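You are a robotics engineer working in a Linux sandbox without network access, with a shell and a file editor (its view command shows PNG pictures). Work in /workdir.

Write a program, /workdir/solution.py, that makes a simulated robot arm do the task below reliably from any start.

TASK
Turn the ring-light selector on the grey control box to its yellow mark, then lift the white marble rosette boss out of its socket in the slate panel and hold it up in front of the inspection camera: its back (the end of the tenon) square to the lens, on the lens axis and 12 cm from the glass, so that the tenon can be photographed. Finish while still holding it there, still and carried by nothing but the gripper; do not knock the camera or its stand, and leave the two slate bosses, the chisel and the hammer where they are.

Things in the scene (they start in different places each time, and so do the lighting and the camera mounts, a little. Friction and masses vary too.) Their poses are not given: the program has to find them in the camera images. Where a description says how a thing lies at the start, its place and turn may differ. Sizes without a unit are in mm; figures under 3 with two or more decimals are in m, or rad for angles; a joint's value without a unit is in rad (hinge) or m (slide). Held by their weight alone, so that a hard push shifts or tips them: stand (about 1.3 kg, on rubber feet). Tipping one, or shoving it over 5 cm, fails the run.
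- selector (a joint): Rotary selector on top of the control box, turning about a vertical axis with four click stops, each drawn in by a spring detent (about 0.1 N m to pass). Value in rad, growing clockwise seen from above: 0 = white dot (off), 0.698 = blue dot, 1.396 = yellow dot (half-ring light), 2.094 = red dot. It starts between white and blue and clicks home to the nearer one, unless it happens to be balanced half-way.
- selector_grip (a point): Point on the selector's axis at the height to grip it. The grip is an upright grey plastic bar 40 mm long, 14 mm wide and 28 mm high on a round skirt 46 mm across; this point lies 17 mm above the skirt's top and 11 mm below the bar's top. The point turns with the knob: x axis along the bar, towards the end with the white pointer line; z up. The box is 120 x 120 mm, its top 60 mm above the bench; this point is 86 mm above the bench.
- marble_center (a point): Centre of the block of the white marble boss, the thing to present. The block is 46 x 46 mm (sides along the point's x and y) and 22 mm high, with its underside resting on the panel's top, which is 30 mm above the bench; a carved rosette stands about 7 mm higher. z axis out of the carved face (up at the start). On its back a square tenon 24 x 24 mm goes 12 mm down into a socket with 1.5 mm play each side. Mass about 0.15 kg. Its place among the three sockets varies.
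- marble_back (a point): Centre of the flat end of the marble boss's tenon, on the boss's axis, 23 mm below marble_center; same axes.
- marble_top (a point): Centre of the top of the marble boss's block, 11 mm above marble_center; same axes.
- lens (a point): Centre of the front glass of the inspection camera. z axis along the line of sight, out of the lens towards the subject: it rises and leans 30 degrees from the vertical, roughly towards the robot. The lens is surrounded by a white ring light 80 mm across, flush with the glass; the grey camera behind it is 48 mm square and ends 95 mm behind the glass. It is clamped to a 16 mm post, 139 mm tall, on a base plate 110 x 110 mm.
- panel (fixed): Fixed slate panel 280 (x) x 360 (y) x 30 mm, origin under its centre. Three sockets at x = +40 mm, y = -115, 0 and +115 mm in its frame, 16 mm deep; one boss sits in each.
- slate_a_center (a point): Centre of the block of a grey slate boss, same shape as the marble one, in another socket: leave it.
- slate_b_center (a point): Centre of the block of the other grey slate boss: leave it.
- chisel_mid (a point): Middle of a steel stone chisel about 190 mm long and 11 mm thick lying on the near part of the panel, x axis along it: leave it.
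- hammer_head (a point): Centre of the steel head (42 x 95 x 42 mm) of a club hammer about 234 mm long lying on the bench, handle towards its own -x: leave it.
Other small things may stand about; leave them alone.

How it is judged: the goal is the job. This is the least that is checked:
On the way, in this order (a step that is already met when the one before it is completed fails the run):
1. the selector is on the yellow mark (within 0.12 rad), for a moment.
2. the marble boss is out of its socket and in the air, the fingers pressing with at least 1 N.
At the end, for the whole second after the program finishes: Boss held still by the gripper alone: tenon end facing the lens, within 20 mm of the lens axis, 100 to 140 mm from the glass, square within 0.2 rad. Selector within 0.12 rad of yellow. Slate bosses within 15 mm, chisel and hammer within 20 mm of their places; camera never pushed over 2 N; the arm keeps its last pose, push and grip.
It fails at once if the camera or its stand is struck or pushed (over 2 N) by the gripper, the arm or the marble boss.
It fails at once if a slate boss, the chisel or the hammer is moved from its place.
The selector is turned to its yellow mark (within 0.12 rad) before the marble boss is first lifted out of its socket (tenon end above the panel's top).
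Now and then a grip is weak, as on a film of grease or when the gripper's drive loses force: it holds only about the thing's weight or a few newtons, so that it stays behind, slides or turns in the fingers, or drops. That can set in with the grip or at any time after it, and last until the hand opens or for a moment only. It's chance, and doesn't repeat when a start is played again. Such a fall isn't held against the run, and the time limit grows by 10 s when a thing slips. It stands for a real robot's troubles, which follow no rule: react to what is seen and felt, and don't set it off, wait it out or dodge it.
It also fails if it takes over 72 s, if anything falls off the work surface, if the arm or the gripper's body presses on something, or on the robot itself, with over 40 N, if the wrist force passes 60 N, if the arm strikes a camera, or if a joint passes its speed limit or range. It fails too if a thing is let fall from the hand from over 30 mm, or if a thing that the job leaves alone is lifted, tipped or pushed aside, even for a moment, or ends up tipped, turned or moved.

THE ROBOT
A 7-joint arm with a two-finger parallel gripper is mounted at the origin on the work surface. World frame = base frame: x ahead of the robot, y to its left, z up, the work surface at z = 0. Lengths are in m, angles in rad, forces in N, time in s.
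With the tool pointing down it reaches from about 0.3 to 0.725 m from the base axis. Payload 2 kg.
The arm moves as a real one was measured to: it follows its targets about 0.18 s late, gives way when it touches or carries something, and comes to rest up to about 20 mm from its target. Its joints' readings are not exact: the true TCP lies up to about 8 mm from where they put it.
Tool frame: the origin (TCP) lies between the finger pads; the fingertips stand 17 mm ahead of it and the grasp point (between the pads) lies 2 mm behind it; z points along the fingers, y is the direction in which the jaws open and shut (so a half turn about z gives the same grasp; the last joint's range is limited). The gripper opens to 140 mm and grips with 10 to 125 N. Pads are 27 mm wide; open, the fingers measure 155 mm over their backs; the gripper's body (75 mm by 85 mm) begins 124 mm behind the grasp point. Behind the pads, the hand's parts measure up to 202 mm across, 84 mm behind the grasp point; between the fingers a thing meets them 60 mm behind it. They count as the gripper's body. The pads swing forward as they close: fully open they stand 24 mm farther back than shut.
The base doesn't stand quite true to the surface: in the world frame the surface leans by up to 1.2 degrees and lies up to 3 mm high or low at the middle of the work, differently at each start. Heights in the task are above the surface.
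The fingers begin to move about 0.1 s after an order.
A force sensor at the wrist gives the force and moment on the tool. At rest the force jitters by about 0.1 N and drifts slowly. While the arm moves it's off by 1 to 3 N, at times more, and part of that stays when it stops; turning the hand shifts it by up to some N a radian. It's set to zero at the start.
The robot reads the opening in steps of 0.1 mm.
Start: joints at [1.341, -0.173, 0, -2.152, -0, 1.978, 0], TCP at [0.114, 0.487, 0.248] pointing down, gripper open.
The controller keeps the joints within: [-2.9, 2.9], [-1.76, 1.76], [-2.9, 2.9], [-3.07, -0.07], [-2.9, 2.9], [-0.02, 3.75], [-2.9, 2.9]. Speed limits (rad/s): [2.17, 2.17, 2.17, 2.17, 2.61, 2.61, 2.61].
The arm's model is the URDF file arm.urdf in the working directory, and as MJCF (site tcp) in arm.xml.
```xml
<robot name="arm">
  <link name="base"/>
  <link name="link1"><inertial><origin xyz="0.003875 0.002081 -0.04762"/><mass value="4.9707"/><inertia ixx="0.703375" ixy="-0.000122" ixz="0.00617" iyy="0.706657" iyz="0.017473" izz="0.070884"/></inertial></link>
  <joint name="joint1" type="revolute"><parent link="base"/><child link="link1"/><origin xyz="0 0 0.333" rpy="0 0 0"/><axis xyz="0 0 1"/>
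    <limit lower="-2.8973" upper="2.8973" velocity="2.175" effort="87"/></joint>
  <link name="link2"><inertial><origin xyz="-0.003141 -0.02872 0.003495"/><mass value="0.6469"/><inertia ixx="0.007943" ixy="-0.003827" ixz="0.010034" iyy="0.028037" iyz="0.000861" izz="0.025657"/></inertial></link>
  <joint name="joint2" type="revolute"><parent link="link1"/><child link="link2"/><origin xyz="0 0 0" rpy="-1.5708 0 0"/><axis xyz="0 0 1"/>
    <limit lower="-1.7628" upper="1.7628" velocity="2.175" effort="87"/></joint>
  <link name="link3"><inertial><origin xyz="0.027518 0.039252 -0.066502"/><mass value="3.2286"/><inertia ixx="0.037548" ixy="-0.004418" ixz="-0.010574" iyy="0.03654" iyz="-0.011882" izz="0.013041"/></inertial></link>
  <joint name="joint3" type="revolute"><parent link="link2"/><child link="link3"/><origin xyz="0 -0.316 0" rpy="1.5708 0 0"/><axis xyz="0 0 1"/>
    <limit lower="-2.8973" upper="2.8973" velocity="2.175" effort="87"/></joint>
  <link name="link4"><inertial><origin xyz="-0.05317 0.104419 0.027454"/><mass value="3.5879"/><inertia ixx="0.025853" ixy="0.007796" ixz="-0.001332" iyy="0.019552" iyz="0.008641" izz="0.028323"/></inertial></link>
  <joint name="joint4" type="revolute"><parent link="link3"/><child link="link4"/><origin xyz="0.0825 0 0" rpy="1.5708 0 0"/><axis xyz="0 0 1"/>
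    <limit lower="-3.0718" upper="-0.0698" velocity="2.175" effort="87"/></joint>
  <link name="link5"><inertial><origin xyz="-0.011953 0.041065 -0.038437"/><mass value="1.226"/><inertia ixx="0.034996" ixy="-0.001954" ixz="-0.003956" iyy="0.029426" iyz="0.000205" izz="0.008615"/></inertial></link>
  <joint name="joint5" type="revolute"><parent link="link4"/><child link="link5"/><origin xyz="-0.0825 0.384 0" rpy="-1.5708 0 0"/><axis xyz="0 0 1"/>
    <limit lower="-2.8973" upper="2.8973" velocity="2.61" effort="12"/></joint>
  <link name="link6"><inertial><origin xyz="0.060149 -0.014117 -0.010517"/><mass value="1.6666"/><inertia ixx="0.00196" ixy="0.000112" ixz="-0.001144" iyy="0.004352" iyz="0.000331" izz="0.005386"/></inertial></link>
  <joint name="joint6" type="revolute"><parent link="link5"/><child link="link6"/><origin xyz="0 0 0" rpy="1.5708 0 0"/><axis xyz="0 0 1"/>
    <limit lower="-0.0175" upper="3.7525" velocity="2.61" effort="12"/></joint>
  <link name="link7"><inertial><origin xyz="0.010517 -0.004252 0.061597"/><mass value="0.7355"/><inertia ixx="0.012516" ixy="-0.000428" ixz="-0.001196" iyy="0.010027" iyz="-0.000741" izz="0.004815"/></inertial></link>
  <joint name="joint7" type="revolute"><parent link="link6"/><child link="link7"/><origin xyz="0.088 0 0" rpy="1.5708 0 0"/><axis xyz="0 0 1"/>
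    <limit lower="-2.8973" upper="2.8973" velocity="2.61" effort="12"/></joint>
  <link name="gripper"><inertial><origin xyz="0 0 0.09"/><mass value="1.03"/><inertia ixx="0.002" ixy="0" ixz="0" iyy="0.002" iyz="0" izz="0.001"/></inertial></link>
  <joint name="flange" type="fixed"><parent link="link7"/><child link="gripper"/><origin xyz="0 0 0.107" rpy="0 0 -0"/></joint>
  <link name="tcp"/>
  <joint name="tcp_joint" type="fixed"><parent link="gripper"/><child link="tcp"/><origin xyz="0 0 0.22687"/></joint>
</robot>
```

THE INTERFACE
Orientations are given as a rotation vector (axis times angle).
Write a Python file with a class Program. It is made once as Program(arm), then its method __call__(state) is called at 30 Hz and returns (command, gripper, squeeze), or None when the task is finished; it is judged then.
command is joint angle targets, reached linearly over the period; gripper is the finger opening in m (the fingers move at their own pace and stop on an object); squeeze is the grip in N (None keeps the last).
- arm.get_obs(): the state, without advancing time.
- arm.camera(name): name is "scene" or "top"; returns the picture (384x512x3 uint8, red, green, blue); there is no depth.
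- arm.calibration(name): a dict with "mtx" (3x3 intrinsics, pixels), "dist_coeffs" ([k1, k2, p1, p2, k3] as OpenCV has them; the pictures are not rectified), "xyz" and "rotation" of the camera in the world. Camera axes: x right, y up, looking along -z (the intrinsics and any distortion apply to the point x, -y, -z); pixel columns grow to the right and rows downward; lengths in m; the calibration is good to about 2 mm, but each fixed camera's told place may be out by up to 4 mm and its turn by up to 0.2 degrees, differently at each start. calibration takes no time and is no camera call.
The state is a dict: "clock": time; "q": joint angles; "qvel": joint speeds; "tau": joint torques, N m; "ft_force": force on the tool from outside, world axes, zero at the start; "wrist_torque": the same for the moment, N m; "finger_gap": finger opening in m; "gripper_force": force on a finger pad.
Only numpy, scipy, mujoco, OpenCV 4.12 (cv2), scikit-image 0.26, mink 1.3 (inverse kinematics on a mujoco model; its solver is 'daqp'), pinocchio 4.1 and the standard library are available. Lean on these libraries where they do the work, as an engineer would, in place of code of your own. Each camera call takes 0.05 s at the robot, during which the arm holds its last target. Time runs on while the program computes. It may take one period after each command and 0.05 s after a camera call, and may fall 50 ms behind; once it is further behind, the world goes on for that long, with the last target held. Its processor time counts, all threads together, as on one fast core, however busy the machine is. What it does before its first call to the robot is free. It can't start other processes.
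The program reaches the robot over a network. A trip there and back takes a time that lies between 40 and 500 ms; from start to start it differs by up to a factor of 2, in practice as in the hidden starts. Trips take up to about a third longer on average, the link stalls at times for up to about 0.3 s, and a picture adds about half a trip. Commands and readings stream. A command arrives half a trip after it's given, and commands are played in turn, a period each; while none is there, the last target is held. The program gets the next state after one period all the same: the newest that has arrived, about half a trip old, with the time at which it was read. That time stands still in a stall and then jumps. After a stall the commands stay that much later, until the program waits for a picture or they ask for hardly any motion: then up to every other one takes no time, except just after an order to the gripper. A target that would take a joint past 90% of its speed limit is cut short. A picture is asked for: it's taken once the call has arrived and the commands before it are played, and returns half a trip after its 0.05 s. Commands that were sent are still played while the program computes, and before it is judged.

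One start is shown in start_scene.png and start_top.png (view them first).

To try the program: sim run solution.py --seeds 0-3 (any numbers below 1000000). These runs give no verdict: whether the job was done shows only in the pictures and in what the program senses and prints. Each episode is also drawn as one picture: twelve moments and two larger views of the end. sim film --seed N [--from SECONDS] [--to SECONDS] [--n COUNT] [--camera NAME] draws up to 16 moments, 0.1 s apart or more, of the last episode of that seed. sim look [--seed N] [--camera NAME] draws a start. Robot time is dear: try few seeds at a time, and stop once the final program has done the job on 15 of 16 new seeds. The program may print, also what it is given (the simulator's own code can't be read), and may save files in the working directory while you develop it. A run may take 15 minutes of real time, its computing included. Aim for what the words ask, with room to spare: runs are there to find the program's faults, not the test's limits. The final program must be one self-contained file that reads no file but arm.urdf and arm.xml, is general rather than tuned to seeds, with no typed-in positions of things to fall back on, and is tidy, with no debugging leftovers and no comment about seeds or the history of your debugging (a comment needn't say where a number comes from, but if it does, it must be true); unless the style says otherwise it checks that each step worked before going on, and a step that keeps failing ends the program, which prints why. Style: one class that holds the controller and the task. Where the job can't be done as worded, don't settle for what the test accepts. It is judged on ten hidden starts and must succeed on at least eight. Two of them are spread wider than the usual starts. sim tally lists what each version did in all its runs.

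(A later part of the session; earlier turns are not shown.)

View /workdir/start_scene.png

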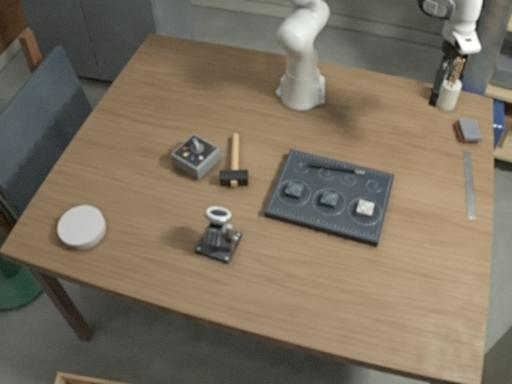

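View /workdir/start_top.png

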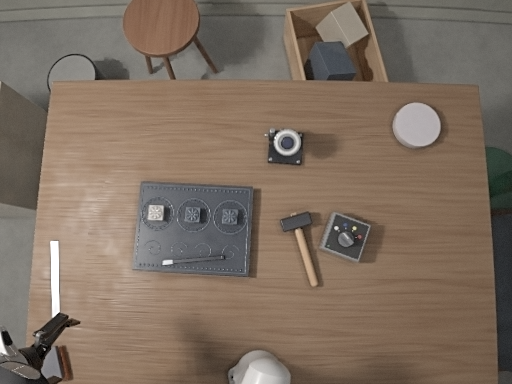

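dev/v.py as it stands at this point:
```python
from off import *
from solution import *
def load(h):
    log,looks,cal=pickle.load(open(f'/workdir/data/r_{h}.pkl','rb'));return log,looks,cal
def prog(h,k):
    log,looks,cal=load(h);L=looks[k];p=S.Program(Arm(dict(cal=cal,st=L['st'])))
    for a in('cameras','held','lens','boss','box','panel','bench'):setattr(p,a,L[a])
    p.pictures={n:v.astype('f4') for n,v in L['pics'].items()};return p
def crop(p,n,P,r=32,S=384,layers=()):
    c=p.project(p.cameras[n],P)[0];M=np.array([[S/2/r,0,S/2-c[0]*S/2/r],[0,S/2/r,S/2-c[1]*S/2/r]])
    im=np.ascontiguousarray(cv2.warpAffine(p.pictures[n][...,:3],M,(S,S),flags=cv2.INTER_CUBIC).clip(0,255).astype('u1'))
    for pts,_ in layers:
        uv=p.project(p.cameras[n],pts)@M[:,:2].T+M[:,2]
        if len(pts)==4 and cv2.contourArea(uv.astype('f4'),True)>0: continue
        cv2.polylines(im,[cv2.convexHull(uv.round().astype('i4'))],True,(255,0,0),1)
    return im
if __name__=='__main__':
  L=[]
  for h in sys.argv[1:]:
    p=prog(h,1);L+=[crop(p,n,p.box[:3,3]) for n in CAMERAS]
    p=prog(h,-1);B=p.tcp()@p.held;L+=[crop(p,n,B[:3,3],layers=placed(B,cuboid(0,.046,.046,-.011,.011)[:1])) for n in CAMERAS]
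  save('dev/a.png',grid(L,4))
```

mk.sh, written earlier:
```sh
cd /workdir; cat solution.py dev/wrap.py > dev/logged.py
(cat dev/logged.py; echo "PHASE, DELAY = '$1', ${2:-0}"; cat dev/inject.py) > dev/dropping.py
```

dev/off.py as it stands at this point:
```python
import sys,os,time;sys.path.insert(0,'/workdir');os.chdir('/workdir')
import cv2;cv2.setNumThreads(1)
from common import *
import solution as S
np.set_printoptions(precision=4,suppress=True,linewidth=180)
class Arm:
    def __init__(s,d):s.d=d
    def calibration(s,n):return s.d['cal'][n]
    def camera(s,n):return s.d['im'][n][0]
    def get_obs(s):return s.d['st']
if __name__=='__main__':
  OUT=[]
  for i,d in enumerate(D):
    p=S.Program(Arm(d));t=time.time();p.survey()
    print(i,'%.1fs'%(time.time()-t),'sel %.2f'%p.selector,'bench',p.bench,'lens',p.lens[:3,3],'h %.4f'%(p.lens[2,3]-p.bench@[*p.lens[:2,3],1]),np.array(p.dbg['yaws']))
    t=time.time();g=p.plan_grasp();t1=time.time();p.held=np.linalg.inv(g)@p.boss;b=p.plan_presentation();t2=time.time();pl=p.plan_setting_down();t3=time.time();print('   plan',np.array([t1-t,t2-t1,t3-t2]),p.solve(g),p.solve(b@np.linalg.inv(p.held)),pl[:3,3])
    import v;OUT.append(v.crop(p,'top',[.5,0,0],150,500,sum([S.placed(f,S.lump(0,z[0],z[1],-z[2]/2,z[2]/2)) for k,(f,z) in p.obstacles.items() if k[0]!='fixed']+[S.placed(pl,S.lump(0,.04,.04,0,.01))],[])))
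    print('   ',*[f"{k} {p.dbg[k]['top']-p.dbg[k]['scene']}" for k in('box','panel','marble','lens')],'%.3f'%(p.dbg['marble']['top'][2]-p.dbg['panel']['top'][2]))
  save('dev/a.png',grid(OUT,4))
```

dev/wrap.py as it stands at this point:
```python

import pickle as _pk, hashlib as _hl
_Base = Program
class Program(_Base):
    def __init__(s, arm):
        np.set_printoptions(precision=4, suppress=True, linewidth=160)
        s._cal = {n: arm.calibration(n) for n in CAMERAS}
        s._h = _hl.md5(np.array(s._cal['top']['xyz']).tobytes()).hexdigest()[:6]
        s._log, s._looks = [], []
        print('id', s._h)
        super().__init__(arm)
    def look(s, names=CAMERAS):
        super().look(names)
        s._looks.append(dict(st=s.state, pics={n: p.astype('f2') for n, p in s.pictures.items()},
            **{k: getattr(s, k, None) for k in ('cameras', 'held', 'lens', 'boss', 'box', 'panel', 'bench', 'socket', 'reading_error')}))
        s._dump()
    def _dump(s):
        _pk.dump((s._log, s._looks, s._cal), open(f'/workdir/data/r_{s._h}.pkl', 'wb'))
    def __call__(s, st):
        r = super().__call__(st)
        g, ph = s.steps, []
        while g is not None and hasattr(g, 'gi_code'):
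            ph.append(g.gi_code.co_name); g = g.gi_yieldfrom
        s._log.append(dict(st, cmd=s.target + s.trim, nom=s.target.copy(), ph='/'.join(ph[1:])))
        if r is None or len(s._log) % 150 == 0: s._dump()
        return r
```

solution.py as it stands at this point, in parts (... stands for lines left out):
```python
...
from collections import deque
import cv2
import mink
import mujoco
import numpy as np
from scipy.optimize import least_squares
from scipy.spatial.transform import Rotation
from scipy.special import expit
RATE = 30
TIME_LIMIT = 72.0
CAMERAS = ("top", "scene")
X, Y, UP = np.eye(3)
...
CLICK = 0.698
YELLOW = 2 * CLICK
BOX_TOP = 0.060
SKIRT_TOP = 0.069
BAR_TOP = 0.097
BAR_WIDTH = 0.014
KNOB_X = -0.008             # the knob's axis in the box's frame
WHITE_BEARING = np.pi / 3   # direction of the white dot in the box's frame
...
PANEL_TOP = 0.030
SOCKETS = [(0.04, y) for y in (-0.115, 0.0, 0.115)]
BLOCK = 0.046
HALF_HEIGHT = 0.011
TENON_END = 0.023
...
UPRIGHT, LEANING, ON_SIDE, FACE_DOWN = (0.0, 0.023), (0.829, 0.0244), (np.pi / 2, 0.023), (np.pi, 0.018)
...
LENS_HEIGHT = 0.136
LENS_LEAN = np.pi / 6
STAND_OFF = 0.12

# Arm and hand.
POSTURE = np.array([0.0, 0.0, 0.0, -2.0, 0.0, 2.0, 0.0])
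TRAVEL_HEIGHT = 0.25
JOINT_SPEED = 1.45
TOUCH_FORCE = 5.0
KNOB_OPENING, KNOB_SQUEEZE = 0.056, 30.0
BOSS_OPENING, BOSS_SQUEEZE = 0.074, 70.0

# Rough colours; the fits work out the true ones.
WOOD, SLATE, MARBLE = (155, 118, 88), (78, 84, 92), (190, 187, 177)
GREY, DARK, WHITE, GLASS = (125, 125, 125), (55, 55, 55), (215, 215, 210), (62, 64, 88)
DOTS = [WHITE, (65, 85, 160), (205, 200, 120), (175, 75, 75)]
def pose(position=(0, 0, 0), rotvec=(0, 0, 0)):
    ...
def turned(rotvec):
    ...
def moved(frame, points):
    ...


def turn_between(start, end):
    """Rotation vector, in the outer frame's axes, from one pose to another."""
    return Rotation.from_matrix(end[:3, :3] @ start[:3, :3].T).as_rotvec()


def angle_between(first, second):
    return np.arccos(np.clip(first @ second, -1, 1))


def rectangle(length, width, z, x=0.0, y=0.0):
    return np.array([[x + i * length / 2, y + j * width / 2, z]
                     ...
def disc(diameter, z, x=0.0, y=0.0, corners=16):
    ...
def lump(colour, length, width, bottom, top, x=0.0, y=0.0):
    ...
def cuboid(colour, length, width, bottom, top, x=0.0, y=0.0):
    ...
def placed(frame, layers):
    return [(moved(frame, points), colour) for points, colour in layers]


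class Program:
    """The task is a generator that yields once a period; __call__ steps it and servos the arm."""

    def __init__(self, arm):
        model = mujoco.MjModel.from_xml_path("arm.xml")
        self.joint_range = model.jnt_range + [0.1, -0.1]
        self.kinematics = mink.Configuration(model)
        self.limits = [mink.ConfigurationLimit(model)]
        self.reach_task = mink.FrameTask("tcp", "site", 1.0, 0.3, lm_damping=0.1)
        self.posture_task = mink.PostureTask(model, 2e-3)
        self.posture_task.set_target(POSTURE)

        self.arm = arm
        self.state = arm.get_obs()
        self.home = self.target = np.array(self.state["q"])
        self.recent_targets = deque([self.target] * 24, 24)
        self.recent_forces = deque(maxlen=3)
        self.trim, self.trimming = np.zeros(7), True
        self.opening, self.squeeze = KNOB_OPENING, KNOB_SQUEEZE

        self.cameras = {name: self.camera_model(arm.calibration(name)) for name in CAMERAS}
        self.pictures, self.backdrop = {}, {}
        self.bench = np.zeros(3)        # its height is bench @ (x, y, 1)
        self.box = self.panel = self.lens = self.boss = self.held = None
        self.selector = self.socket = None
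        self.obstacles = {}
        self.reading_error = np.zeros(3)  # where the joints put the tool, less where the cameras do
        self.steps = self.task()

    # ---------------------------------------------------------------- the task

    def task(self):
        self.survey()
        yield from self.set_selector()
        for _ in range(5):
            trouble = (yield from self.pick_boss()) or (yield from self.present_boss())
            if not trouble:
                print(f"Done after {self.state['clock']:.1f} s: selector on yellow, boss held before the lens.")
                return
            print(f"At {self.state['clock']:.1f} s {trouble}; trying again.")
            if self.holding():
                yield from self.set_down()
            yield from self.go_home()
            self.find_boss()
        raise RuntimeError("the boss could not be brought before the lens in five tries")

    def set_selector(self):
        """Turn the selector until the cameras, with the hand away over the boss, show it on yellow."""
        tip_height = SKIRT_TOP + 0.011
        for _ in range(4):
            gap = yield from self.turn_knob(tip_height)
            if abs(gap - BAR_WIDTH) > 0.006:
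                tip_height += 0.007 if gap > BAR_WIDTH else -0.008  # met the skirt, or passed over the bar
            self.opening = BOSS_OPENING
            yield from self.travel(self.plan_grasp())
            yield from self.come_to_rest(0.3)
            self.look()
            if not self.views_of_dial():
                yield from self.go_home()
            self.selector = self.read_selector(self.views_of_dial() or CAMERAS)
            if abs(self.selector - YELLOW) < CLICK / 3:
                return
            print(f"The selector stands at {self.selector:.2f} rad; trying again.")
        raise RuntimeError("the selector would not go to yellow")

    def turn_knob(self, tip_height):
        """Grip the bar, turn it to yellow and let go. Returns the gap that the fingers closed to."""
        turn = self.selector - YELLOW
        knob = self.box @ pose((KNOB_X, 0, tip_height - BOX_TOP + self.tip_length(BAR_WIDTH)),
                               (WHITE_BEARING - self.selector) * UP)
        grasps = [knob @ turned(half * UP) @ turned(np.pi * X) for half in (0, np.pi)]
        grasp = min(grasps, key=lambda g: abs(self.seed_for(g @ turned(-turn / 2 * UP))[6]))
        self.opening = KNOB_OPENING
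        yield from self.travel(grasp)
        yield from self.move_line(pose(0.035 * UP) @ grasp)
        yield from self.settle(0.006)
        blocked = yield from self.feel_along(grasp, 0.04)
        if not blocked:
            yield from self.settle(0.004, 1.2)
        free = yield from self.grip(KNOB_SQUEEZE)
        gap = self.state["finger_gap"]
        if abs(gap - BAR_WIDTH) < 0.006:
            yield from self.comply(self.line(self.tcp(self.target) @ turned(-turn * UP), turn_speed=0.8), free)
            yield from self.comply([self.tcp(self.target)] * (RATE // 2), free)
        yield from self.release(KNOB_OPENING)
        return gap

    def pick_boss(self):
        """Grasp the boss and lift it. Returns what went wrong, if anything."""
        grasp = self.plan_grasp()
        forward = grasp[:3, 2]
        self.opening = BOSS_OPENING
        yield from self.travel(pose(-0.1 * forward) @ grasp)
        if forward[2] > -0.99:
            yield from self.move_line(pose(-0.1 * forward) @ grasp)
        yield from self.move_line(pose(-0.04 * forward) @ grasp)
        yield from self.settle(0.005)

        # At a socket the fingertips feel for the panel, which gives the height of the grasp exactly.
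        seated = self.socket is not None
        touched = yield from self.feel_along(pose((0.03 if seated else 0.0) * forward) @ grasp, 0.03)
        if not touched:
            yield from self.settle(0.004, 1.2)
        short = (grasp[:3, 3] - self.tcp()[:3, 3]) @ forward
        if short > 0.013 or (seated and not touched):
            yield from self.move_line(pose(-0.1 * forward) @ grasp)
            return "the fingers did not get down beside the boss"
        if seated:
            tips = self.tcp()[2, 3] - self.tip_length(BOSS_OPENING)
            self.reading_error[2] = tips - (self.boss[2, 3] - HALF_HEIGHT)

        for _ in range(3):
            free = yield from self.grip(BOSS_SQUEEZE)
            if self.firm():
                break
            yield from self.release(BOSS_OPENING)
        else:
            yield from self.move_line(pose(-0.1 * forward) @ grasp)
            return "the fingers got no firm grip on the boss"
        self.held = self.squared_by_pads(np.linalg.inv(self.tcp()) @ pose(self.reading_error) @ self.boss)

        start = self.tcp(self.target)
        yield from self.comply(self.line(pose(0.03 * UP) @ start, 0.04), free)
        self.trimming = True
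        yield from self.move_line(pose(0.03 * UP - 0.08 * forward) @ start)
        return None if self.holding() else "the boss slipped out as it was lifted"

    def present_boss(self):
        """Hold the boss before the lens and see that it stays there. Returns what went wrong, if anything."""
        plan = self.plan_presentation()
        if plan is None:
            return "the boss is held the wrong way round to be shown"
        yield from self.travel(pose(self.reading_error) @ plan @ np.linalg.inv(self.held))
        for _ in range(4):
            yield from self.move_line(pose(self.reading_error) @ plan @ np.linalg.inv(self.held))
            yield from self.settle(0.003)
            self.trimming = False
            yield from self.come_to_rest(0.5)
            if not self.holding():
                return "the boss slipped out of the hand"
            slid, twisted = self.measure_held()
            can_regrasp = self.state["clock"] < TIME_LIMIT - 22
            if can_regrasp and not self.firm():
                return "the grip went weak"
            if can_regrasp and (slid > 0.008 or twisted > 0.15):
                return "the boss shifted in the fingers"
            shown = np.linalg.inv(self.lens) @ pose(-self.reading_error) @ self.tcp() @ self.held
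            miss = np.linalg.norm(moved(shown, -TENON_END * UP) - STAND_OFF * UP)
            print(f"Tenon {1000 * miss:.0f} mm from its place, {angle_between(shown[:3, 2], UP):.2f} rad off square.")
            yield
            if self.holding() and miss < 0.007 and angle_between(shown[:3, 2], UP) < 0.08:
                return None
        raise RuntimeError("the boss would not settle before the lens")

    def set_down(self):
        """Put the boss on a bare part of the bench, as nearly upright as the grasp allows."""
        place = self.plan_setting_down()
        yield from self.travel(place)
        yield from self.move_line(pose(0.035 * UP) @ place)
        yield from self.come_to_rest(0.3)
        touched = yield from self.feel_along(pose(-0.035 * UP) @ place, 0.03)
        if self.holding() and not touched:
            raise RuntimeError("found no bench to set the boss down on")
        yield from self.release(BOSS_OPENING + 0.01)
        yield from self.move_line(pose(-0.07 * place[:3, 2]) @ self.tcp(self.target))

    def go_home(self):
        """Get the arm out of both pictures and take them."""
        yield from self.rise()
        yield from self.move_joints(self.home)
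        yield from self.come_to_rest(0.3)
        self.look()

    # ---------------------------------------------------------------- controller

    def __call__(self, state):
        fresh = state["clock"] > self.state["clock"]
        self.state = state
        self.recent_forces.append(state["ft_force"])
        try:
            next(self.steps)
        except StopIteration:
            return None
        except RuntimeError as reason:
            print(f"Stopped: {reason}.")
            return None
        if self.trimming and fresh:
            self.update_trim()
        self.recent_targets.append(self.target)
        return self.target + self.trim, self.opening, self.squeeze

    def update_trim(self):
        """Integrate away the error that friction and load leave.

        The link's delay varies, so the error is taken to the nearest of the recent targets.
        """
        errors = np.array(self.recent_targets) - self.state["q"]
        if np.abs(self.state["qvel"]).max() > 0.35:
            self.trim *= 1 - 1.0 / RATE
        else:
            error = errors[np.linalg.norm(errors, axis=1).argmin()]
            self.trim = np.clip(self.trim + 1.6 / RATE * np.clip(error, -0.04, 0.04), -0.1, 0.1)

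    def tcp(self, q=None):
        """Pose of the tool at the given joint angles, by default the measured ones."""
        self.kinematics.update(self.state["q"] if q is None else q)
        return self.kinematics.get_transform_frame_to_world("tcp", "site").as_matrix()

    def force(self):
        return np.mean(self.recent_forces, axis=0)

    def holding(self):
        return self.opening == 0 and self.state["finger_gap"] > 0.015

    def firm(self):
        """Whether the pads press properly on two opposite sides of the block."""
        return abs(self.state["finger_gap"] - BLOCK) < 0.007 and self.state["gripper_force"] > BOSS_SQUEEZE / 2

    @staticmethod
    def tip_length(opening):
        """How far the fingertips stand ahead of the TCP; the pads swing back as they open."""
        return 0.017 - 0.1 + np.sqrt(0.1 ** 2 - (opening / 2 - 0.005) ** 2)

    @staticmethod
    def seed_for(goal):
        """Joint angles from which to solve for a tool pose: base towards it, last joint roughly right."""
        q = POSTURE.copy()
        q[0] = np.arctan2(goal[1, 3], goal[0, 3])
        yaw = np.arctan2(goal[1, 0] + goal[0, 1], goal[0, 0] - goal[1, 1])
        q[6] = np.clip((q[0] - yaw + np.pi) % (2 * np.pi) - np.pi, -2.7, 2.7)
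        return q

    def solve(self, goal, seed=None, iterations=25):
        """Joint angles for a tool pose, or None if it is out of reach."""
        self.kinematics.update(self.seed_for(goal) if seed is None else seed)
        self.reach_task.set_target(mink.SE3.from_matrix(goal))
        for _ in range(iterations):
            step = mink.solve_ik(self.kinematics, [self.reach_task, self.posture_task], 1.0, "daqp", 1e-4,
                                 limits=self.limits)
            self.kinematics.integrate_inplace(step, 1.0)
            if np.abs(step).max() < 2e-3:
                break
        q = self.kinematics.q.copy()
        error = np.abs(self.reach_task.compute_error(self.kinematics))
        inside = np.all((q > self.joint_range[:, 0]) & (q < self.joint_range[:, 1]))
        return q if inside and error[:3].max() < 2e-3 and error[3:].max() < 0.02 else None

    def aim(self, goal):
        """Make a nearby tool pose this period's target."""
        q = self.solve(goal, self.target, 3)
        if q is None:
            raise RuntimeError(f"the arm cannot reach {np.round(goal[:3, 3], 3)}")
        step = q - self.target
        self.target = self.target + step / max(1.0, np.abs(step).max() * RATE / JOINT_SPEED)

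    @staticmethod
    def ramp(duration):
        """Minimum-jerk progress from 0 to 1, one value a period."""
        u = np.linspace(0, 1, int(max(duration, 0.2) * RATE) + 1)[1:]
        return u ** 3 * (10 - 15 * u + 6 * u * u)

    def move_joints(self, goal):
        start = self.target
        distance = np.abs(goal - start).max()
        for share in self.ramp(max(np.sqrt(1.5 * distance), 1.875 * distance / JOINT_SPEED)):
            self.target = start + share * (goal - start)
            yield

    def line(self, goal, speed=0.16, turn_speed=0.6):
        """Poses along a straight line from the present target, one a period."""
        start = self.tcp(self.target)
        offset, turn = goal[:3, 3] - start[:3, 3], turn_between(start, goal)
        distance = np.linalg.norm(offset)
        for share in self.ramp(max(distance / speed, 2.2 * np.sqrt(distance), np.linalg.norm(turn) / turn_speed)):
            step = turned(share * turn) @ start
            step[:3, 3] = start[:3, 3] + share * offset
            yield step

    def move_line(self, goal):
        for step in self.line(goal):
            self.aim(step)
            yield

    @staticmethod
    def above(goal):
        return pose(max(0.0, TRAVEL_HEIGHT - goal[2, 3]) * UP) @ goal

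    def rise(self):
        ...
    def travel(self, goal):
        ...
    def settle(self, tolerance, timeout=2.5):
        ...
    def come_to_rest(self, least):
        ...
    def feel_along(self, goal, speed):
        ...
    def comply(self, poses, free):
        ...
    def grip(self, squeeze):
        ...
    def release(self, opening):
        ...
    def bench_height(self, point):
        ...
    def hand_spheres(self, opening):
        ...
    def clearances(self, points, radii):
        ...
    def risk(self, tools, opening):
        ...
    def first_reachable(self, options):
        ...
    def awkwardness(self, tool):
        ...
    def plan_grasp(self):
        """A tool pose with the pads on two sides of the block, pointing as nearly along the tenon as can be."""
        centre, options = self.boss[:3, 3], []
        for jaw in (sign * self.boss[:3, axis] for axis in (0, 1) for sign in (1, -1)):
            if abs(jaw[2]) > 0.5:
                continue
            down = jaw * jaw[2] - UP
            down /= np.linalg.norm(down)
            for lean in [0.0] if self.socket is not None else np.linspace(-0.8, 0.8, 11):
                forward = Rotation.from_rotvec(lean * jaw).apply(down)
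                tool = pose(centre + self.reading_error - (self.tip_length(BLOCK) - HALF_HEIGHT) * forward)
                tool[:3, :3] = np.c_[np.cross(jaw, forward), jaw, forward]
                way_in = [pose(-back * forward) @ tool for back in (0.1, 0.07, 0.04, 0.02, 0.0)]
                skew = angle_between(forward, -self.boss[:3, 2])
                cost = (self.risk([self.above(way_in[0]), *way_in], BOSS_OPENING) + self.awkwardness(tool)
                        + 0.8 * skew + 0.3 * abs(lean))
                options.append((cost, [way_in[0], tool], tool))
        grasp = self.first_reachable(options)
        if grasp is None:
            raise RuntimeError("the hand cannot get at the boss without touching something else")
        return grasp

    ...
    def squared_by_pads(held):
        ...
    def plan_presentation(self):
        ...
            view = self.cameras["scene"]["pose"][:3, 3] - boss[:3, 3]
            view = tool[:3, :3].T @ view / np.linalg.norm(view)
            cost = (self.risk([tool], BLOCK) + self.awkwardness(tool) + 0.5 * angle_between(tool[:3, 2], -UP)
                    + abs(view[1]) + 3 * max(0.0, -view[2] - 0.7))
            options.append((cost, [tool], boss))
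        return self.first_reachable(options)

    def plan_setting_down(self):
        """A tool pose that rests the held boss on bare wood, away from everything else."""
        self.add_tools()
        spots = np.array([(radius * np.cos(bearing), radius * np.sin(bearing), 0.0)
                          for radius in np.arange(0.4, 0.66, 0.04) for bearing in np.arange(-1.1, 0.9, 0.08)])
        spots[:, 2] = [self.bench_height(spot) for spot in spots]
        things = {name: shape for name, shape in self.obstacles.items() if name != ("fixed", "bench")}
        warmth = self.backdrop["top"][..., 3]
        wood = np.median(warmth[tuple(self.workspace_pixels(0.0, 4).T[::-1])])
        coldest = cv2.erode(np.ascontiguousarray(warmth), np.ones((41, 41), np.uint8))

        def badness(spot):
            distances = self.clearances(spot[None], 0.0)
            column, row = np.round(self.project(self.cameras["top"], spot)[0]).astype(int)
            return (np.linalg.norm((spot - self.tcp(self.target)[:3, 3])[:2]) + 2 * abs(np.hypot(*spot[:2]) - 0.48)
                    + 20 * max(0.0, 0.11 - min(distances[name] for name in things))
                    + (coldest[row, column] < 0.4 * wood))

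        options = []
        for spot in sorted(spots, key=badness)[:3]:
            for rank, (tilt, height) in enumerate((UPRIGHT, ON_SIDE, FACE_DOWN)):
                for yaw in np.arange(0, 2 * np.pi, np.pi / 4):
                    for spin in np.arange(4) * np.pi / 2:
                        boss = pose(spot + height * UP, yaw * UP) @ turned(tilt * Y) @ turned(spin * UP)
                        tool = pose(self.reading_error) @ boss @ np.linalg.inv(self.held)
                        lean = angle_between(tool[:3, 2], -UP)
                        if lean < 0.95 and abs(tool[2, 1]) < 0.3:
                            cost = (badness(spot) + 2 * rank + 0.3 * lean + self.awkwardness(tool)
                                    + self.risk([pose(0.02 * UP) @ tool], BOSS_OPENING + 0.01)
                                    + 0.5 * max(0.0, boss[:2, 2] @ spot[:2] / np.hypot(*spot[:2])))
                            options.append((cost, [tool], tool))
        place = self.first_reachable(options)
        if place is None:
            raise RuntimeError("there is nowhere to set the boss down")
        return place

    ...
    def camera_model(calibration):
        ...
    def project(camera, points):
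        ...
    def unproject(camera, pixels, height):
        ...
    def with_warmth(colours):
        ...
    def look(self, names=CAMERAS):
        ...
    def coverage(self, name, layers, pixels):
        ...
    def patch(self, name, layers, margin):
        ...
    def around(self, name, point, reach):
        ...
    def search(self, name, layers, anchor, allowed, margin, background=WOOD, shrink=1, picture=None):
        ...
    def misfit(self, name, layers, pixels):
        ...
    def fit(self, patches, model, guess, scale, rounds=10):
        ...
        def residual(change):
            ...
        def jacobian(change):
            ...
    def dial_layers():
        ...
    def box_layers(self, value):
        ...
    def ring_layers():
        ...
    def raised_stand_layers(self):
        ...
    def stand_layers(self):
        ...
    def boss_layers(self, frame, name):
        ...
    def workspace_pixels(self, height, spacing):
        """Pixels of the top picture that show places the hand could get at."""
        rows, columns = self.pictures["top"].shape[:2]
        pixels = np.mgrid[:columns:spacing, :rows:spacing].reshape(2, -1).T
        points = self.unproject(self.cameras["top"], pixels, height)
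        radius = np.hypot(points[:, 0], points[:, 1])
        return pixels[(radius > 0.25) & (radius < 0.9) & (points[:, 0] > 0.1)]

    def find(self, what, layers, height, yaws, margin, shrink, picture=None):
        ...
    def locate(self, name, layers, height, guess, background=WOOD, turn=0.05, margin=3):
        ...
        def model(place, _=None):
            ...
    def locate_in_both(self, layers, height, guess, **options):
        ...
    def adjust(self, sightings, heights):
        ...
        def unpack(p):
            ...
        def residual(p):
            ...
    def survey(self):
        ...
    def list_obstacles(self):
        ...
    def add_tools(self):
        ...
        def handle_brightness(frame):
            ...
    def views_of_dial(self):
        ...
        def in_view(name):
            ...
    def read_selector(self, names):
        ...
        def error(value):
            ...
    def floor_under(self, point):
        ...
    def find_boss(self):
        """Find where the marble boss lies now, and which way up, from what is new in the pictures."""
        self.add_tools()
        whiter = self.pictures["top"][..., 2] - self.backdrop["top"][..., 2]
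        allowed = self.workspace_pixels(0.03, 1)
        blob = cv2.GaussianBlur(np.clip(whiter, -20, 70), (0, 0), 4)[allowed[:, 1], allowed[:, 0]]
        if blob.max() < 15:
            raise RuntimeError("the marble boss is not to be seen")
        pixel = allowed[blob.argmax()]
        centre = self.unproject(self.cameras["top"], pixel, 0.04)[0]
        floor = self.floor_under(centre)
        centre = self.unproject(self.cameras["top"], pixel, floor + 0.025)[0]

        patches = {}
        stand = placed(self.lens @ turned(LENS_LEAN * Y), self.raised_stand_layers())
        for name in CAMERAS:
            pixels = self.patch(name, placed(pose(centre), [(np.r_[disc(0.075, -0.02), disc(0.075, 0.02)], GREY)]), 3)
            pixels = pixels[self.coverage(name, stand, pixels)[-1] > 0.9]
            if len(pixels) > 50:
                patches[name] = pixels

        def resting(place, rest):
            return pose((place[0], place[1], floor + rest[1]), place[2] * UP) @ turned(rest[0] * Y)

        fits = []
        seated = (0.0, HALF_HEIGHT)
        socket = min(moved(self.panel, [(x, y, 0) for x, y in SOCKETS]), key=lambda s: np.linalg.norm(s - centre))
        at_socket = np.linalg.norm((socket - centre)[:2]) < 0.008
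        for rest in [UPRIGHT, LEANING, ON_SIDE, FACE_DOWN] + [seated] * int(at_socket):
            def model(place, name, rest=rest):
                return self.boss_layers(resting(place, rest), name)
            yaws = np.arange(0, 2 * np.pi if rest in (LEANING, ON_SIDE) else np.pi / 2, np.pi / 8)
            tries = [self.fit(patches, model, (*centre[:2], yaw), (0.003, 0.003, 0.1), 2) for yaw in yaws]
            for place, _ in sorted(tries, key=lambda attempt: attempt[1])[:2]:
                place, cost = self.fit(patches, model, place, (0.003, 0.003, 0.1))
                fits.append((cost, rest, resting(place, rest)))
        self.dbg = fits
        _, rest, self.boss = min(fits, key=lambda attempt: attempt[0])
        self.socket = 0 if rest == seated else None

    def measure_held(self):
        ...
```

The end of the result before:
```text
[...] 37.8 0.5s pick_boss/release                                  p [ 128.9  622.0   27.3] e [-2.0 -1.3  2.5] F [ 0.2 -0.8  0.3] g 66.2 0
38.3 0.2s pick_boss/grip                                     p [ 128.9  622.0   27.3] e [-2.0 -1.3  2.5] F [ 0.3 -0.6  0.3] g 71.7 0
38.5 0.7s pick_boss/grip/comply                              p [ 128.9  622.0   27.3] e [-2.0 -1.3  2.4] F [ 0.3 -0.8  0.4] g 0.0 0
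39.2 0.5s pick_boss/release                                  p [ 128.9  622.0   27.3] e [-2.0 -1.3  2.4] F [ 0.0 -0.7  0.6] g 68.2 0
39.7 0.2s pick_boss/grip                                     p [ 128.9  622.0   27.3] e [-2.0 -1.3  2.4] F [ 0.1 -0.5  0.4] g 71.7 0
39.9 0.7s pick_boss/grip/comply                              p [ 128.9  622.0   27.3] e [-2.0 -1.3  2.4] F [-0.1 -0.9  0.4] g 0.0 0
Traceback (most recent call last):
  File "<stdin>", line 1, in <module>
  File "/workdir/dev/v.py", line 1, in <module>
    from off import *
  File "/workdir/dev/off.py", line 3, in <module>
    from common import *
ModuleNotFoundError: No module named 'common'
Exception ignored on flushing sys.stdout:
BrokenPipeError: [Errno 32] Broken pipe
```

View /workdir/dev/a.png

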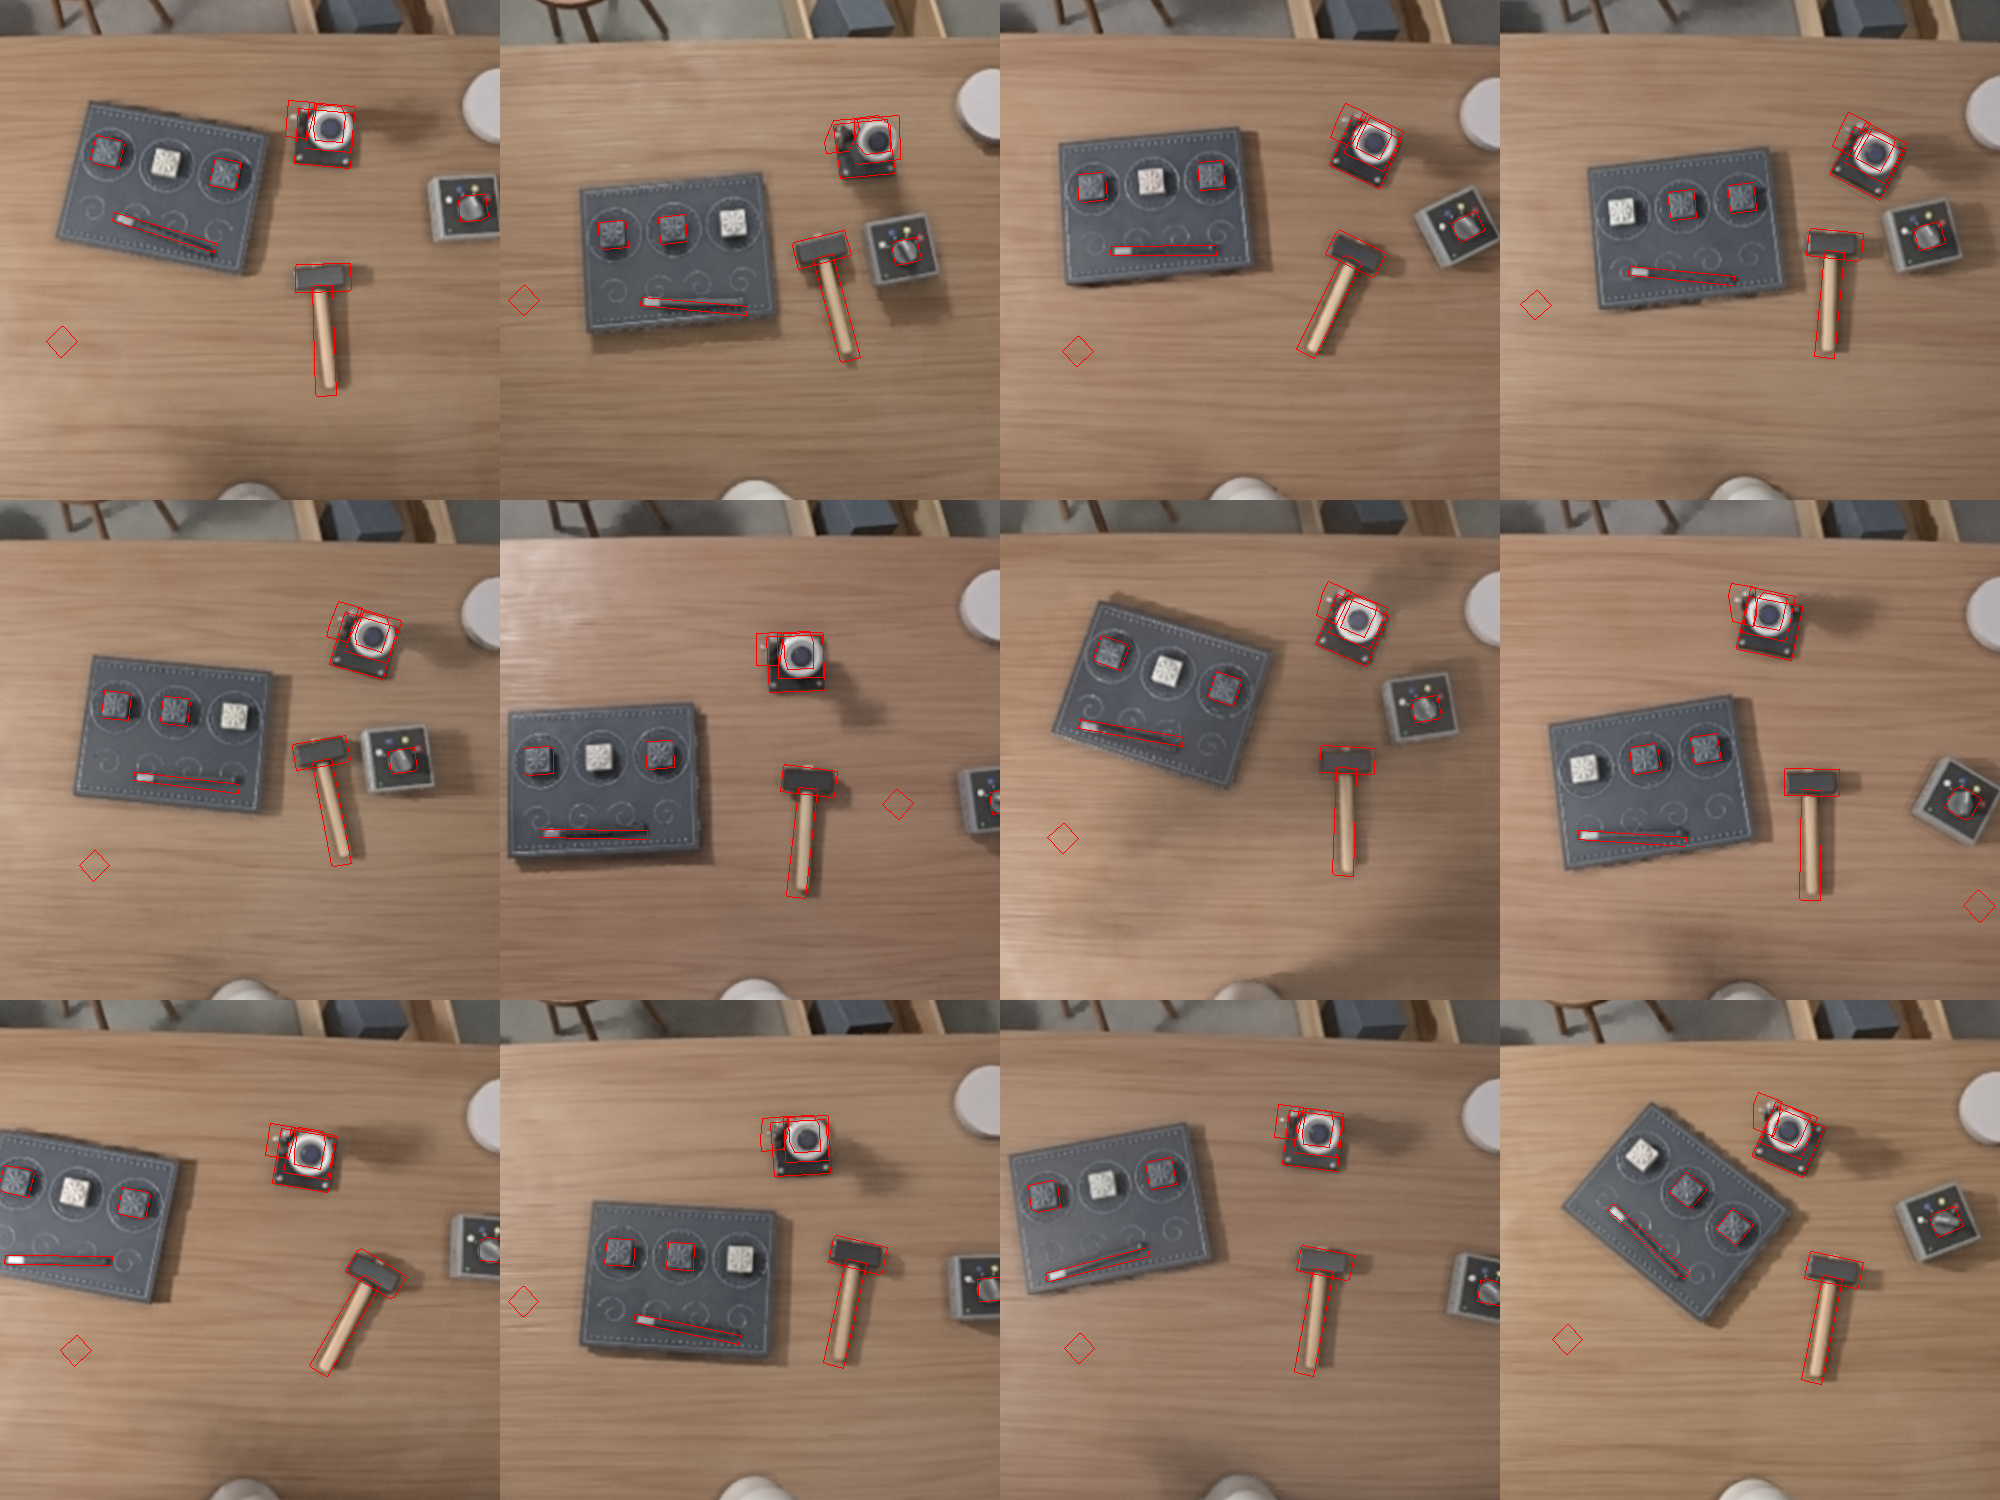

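```bash
cd /workdir/dev; sed -i "s#sys.path.insert(0,'/workdir');#sys.path[:0]=['/workdir','/workdir/dev'];#" off.py; python - <<'E'
from v import *
L=[]
for h in('31d475','23ab74'):
    p0=prog(h,0);p=prog(h,2)
    L+=[p.pictures['top'][...,:3],p.pictures['scene'][...,:3],np.dstack([(p.pictures['top'][...,2]-p0.pictures['top'][...,2])*1.5+128]*3)]
save('dev/a.png',grid(L,3))
E
```

View /workdir/dev/a.png

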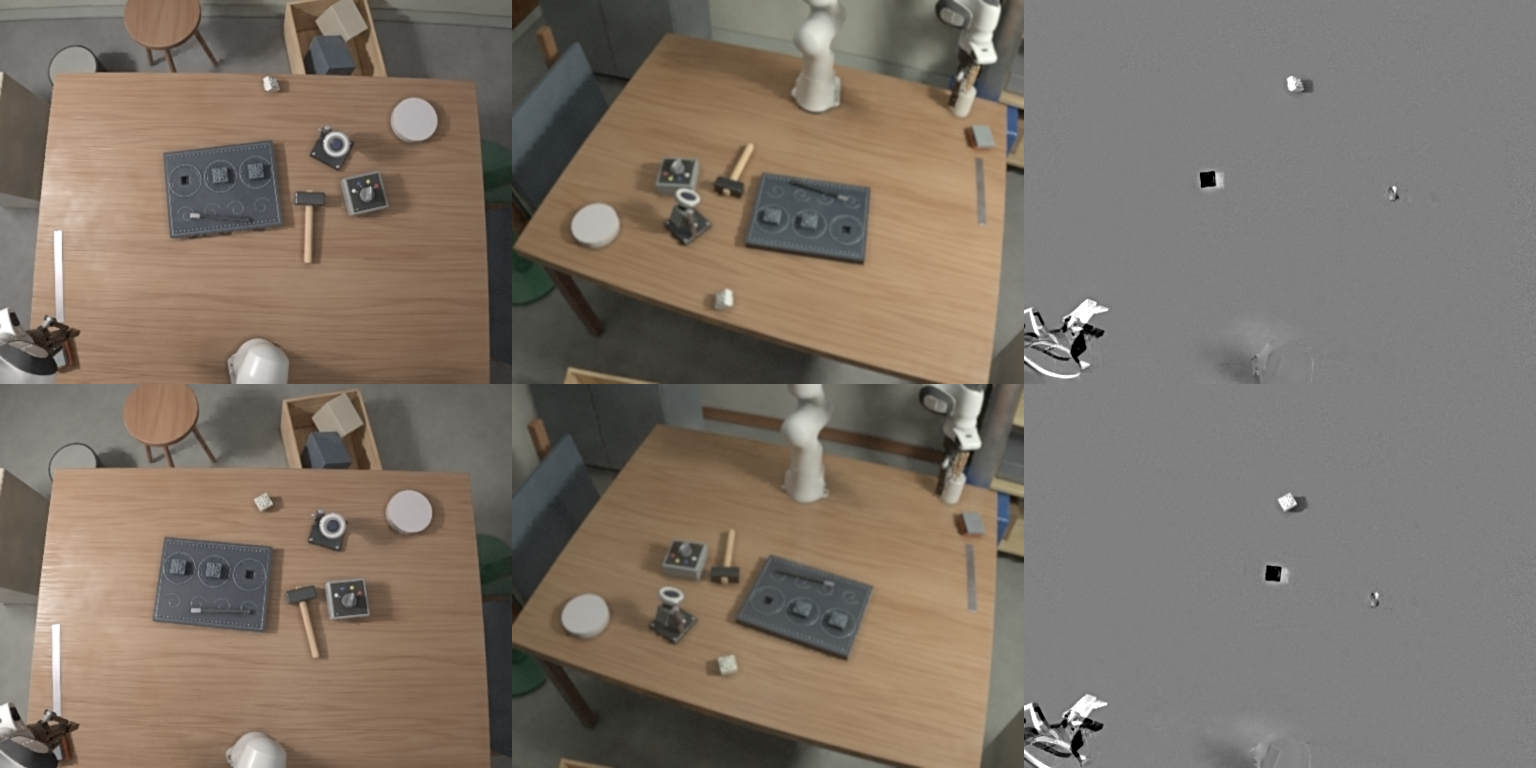

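```bash
cd /workdir; python - <<'E'
s=open('solution.py').read()
s=s.replace('''        yield from self.travel(pose(-0.1 * forward) @ grasp)
        if forward[2] > -0.99:
            yield from self.move_line(pose(-0.1 * forward) @ grasp)
''','''        backed_off = pose(-BACK_OFF * forward) @ grasp
        yield from self.travel(backed_off)
        if forward[2] > -0.99:
            yield from self.move_line(backed_off)
''').replace("yield from self.move_line(pose(-0.1 * forward) @ grasp)","yield from self.move_line(backed_off)")
s=s.replace("TOUCH_FORCE = 5.0","BACK_OFF = 0.07             # length of the straight way in to a grasp, and out again\nTOUCH_FORCE = 5.0")
s=s.replace("pose(0.03 * UP - 0.08 * forward) @ start","pose(0.02 * UP - BACK_OFF * forward) @ start").replace("for back in (0.1, 0.07, 0.04, 0.02, 0.0)]","for back in np.linspace(BACK_OFF, 0, 5)]")
s=s.replace("pose(-0.07 * place[:3, 2])","pose(-BACK_OFF * place[:3, 2])")
s=s.replace('''        yield from self.travel(pose(self.reading_error) @ plan @ np.linalg.inv(self.held))
        for _ in range(4):
            yield from self.move_line(pose(self.reading_error) @ plan @ np.linalg.inv(self.held))
            yield from self.settle(0.003)
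            self.trimming = False
            yield from self.come_to_rest(0.5)
''','''        for _ in range(4):
            yield from self.carry(pose(self.reading_error) @ plan @ np.linalg.inv(self.held))
            if self.holding():
                yield from self.settle(0.003)
                self.trimming = False
                yield from self.come_to_rest(0.5)
''')
s=s.replace('''        yield from self.travel(place)
        yield from self.move_line(pose(0.035 * UP) @ place)
        yield from self.come_to_rest(0.3)
''','''        yield from self.carry(pose(0.035 * UP) @ place)
        if not self.holding():
            return
        yield from self.come_to_rest(0.3)
''')
s=s.replace('''    def go_home(self):''','''    def carry(self, goal):
        """Take the boss to a tool pose in straight lines, stopping if it is lost."""
        self.trimming = True
        for waypoint in self.plan_carrying(goal):
            for _ in self.move_line(waypoint):
                if not self.holding():
                    return
                yield

    def go_home(self):''')
s=s.replace('''        start = self.tcp(self.target)
        offset, turn = goal[:3, 3] - start[:3, 3], turn_between(start, goal)
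        distance = np.linalg.norm(offset)
        for share in self.ramp(max(distance / speed, 2.2 * np.sqrt(distance), np.linalg.norm(turn) / turn_speed)):
            step = turned(share * turn) @ start
            step[:3, 3] = start[:3, 3] + share * offset
            yield step
''','''        start = self.tcp(self.target)
        distance, angle = np.linalg.norm(goal[:3, 3] - start[:3, 3]), np.linalg.norm(turn_between(start, goal))
        return between(start, goal, self.ramp(max(distance / speed, 2.2 * np.sqrt(distance), angle / turn_speed)))
''')
s=s.replace('''def angle_between(''','''def between(start, end, shares):
    """Poses at some shares of the straight way from one pose to another."""
    turn = turn_between(start, end)
    return [pose(start[:3, 3] + share * (end - start)[:3, 3], share * turn) @ pose(-start[:3, 3]) @ start
            for share in shares]


def angle_between(''')
s=s.replace('''    def above(goal):
        return pose(max(0.0, TRAVEL_HEIGHT - goal[2, 3]) * UP) @ goal''','''    def above(goal, height=TRAVEL_HEIGHT):
        return pose(max(0.0, height - goal[2, 3]) * UP) @ goal''')
s=s.replace('''    def plan_setting_down(self):''','''    def plan_carrying(self, goal):
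        """Waypoints to a tool pose, no higher than is needed to pass well clear of everything."""
        here = self.tcp(self.target)
        centres, radii = self.hand_spheres(BLOCK)
        centres, radii = np.vstack([centres, self.held[:3, 3]]), np.append(radii, 0.034)
        for height in np.linspace(0.13, TRAVEL_HEIGHT, 5):
            start, end = self.above(here, height), self.above(goal, height)
            way = between(start, end, np.linspace(0, 1, 25))
            distances = self.clearances(np.vstack([moved(tool, centres) for tool in way]), np.tile(radii, len(way)))
            if all(distance > (0.045 if kind == "stand" else 0.025) for (kind, _), distance in distances.items()):
                break
        return [start, end, goal][int(start[2, 3] < here[2, 3] + 0.005):2 + int(goal[2, 3] < height)]

    def plan_setting_down(self):''')
s=s.replace('''        allowed = self.workspace_pixels(0.03, 1)
''','''        columns, rows = self.patch("top", placed(self.tcp(self.home), lump(GREY, 0.2, 0.24, -0.45, 0.04)), 1).T
        whiter[rows, columns] = 0  # the parked hand
        allowed = self.workspace_pixels(0.03, 1)
''').replace("(radius < 0.9)","(radius < 0.95)")
open('solution.py','w').write(s)
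s=open('dev/wrap.py').read()
s=s.replace("super().look(names)","super().look()")
open('dev/wrap.py','w').write(s)
E
sh dev/mk.sh present_boss/carry 30;  sim run dev/logged.py --seeds 5-10
```

```text
seed 5: ran (30.27 s, 2.15 s of it while the program computed)
  peaks (forces smoothed over 0.04 s; joint_speed as a share of its limit): {'wrist_N': 11.2, 'joint_speed': 0.69}
  printed:
    id ca0b48
    Tenon 1 mm from its place, 0.00 rad off square.
    Done after 28.9 s: selector on yellow, boss held before the lens.
seed 6: ran (27.55 s, 2.14 s of it while the program computed)
  peaks (forces smoothed over 0.04 s; joint_speed as a share of its limit): {'wrist_N': 11.27, 'joint_speed': 0.69}
  printed:
    id 7354ee
    Tenon 2 mm from its place, 0.00 rad off square.
    Done after 26.2 s: selector on yellow, boss held before the lens.
seed 7: ran (30.38 s, 2.24 s of it while the program computed)
  peaks (forces smoothed over 0.04 s; joint_speed as a share of its limit): {'wrist_N': 12.69, 'joint_speed': 0.7}
  printed:
    id 4fa9e9
    Tenon 1 mm from its place, 0.00 rad off square.
    Done after 29.0 s: selector on yellow, boss held before the lens.
seed 8: ran (31.27 s, 2.29 s of it while the program computed)
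  peaks (forces smoothed over 0.04 s; joint_speed as a share of its limit): {'wrist_N': 8.77, 'joint_speed': 0.69}
  printed:
    id 4ac3ce
    Tenon 2 mm from its place, 0.00 rad off square.
    Done after 29.9 s: selector on yellow, boss held before the lens.
seed 9: ran (26.89 s, 2.17 s of it while the program computed)
  peaks (forces smoothed over 0.04 s; joint_speed as a share of its limit): {'wrist_N': 11.73, 'joint_speed': 0.68}
  printed:
    id 4691eb
    Tenon 1 mm from its place, 0.00 rad off square.
    Done after 25.5 s: selector on yellow, boss held before the lens.
seed 10: ran (31.14 s, 2.27 s of it while the program computed)
  peaks (forces smoothed over 0.04 s; joint_speed as a share of its limit): {'wrist_N': 11.98, 'joint_speed': 0.74}
  printed:
    id 19f829
    Tenon 2 mm from its place, 0.00 rad off square.
    Done after 29.7 s: selector on yellow, boss held before the lens.
seed 5 drawn, picture: /workdir/pics/film_24_5.png
seed 6 drawn, picture: /workdir/pics/film_24_6.png
seed 7 drawn, picture: /workdir/pics/film_24_7.png
seed 8 drawn, picture: /workdir/pics/film_24_8.png
seed 9 drawn, picture: /workdir/pics/film_24_9.png
seed 10 drawn, picture: /workdir/pics/film_24_10.png
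6 run
```

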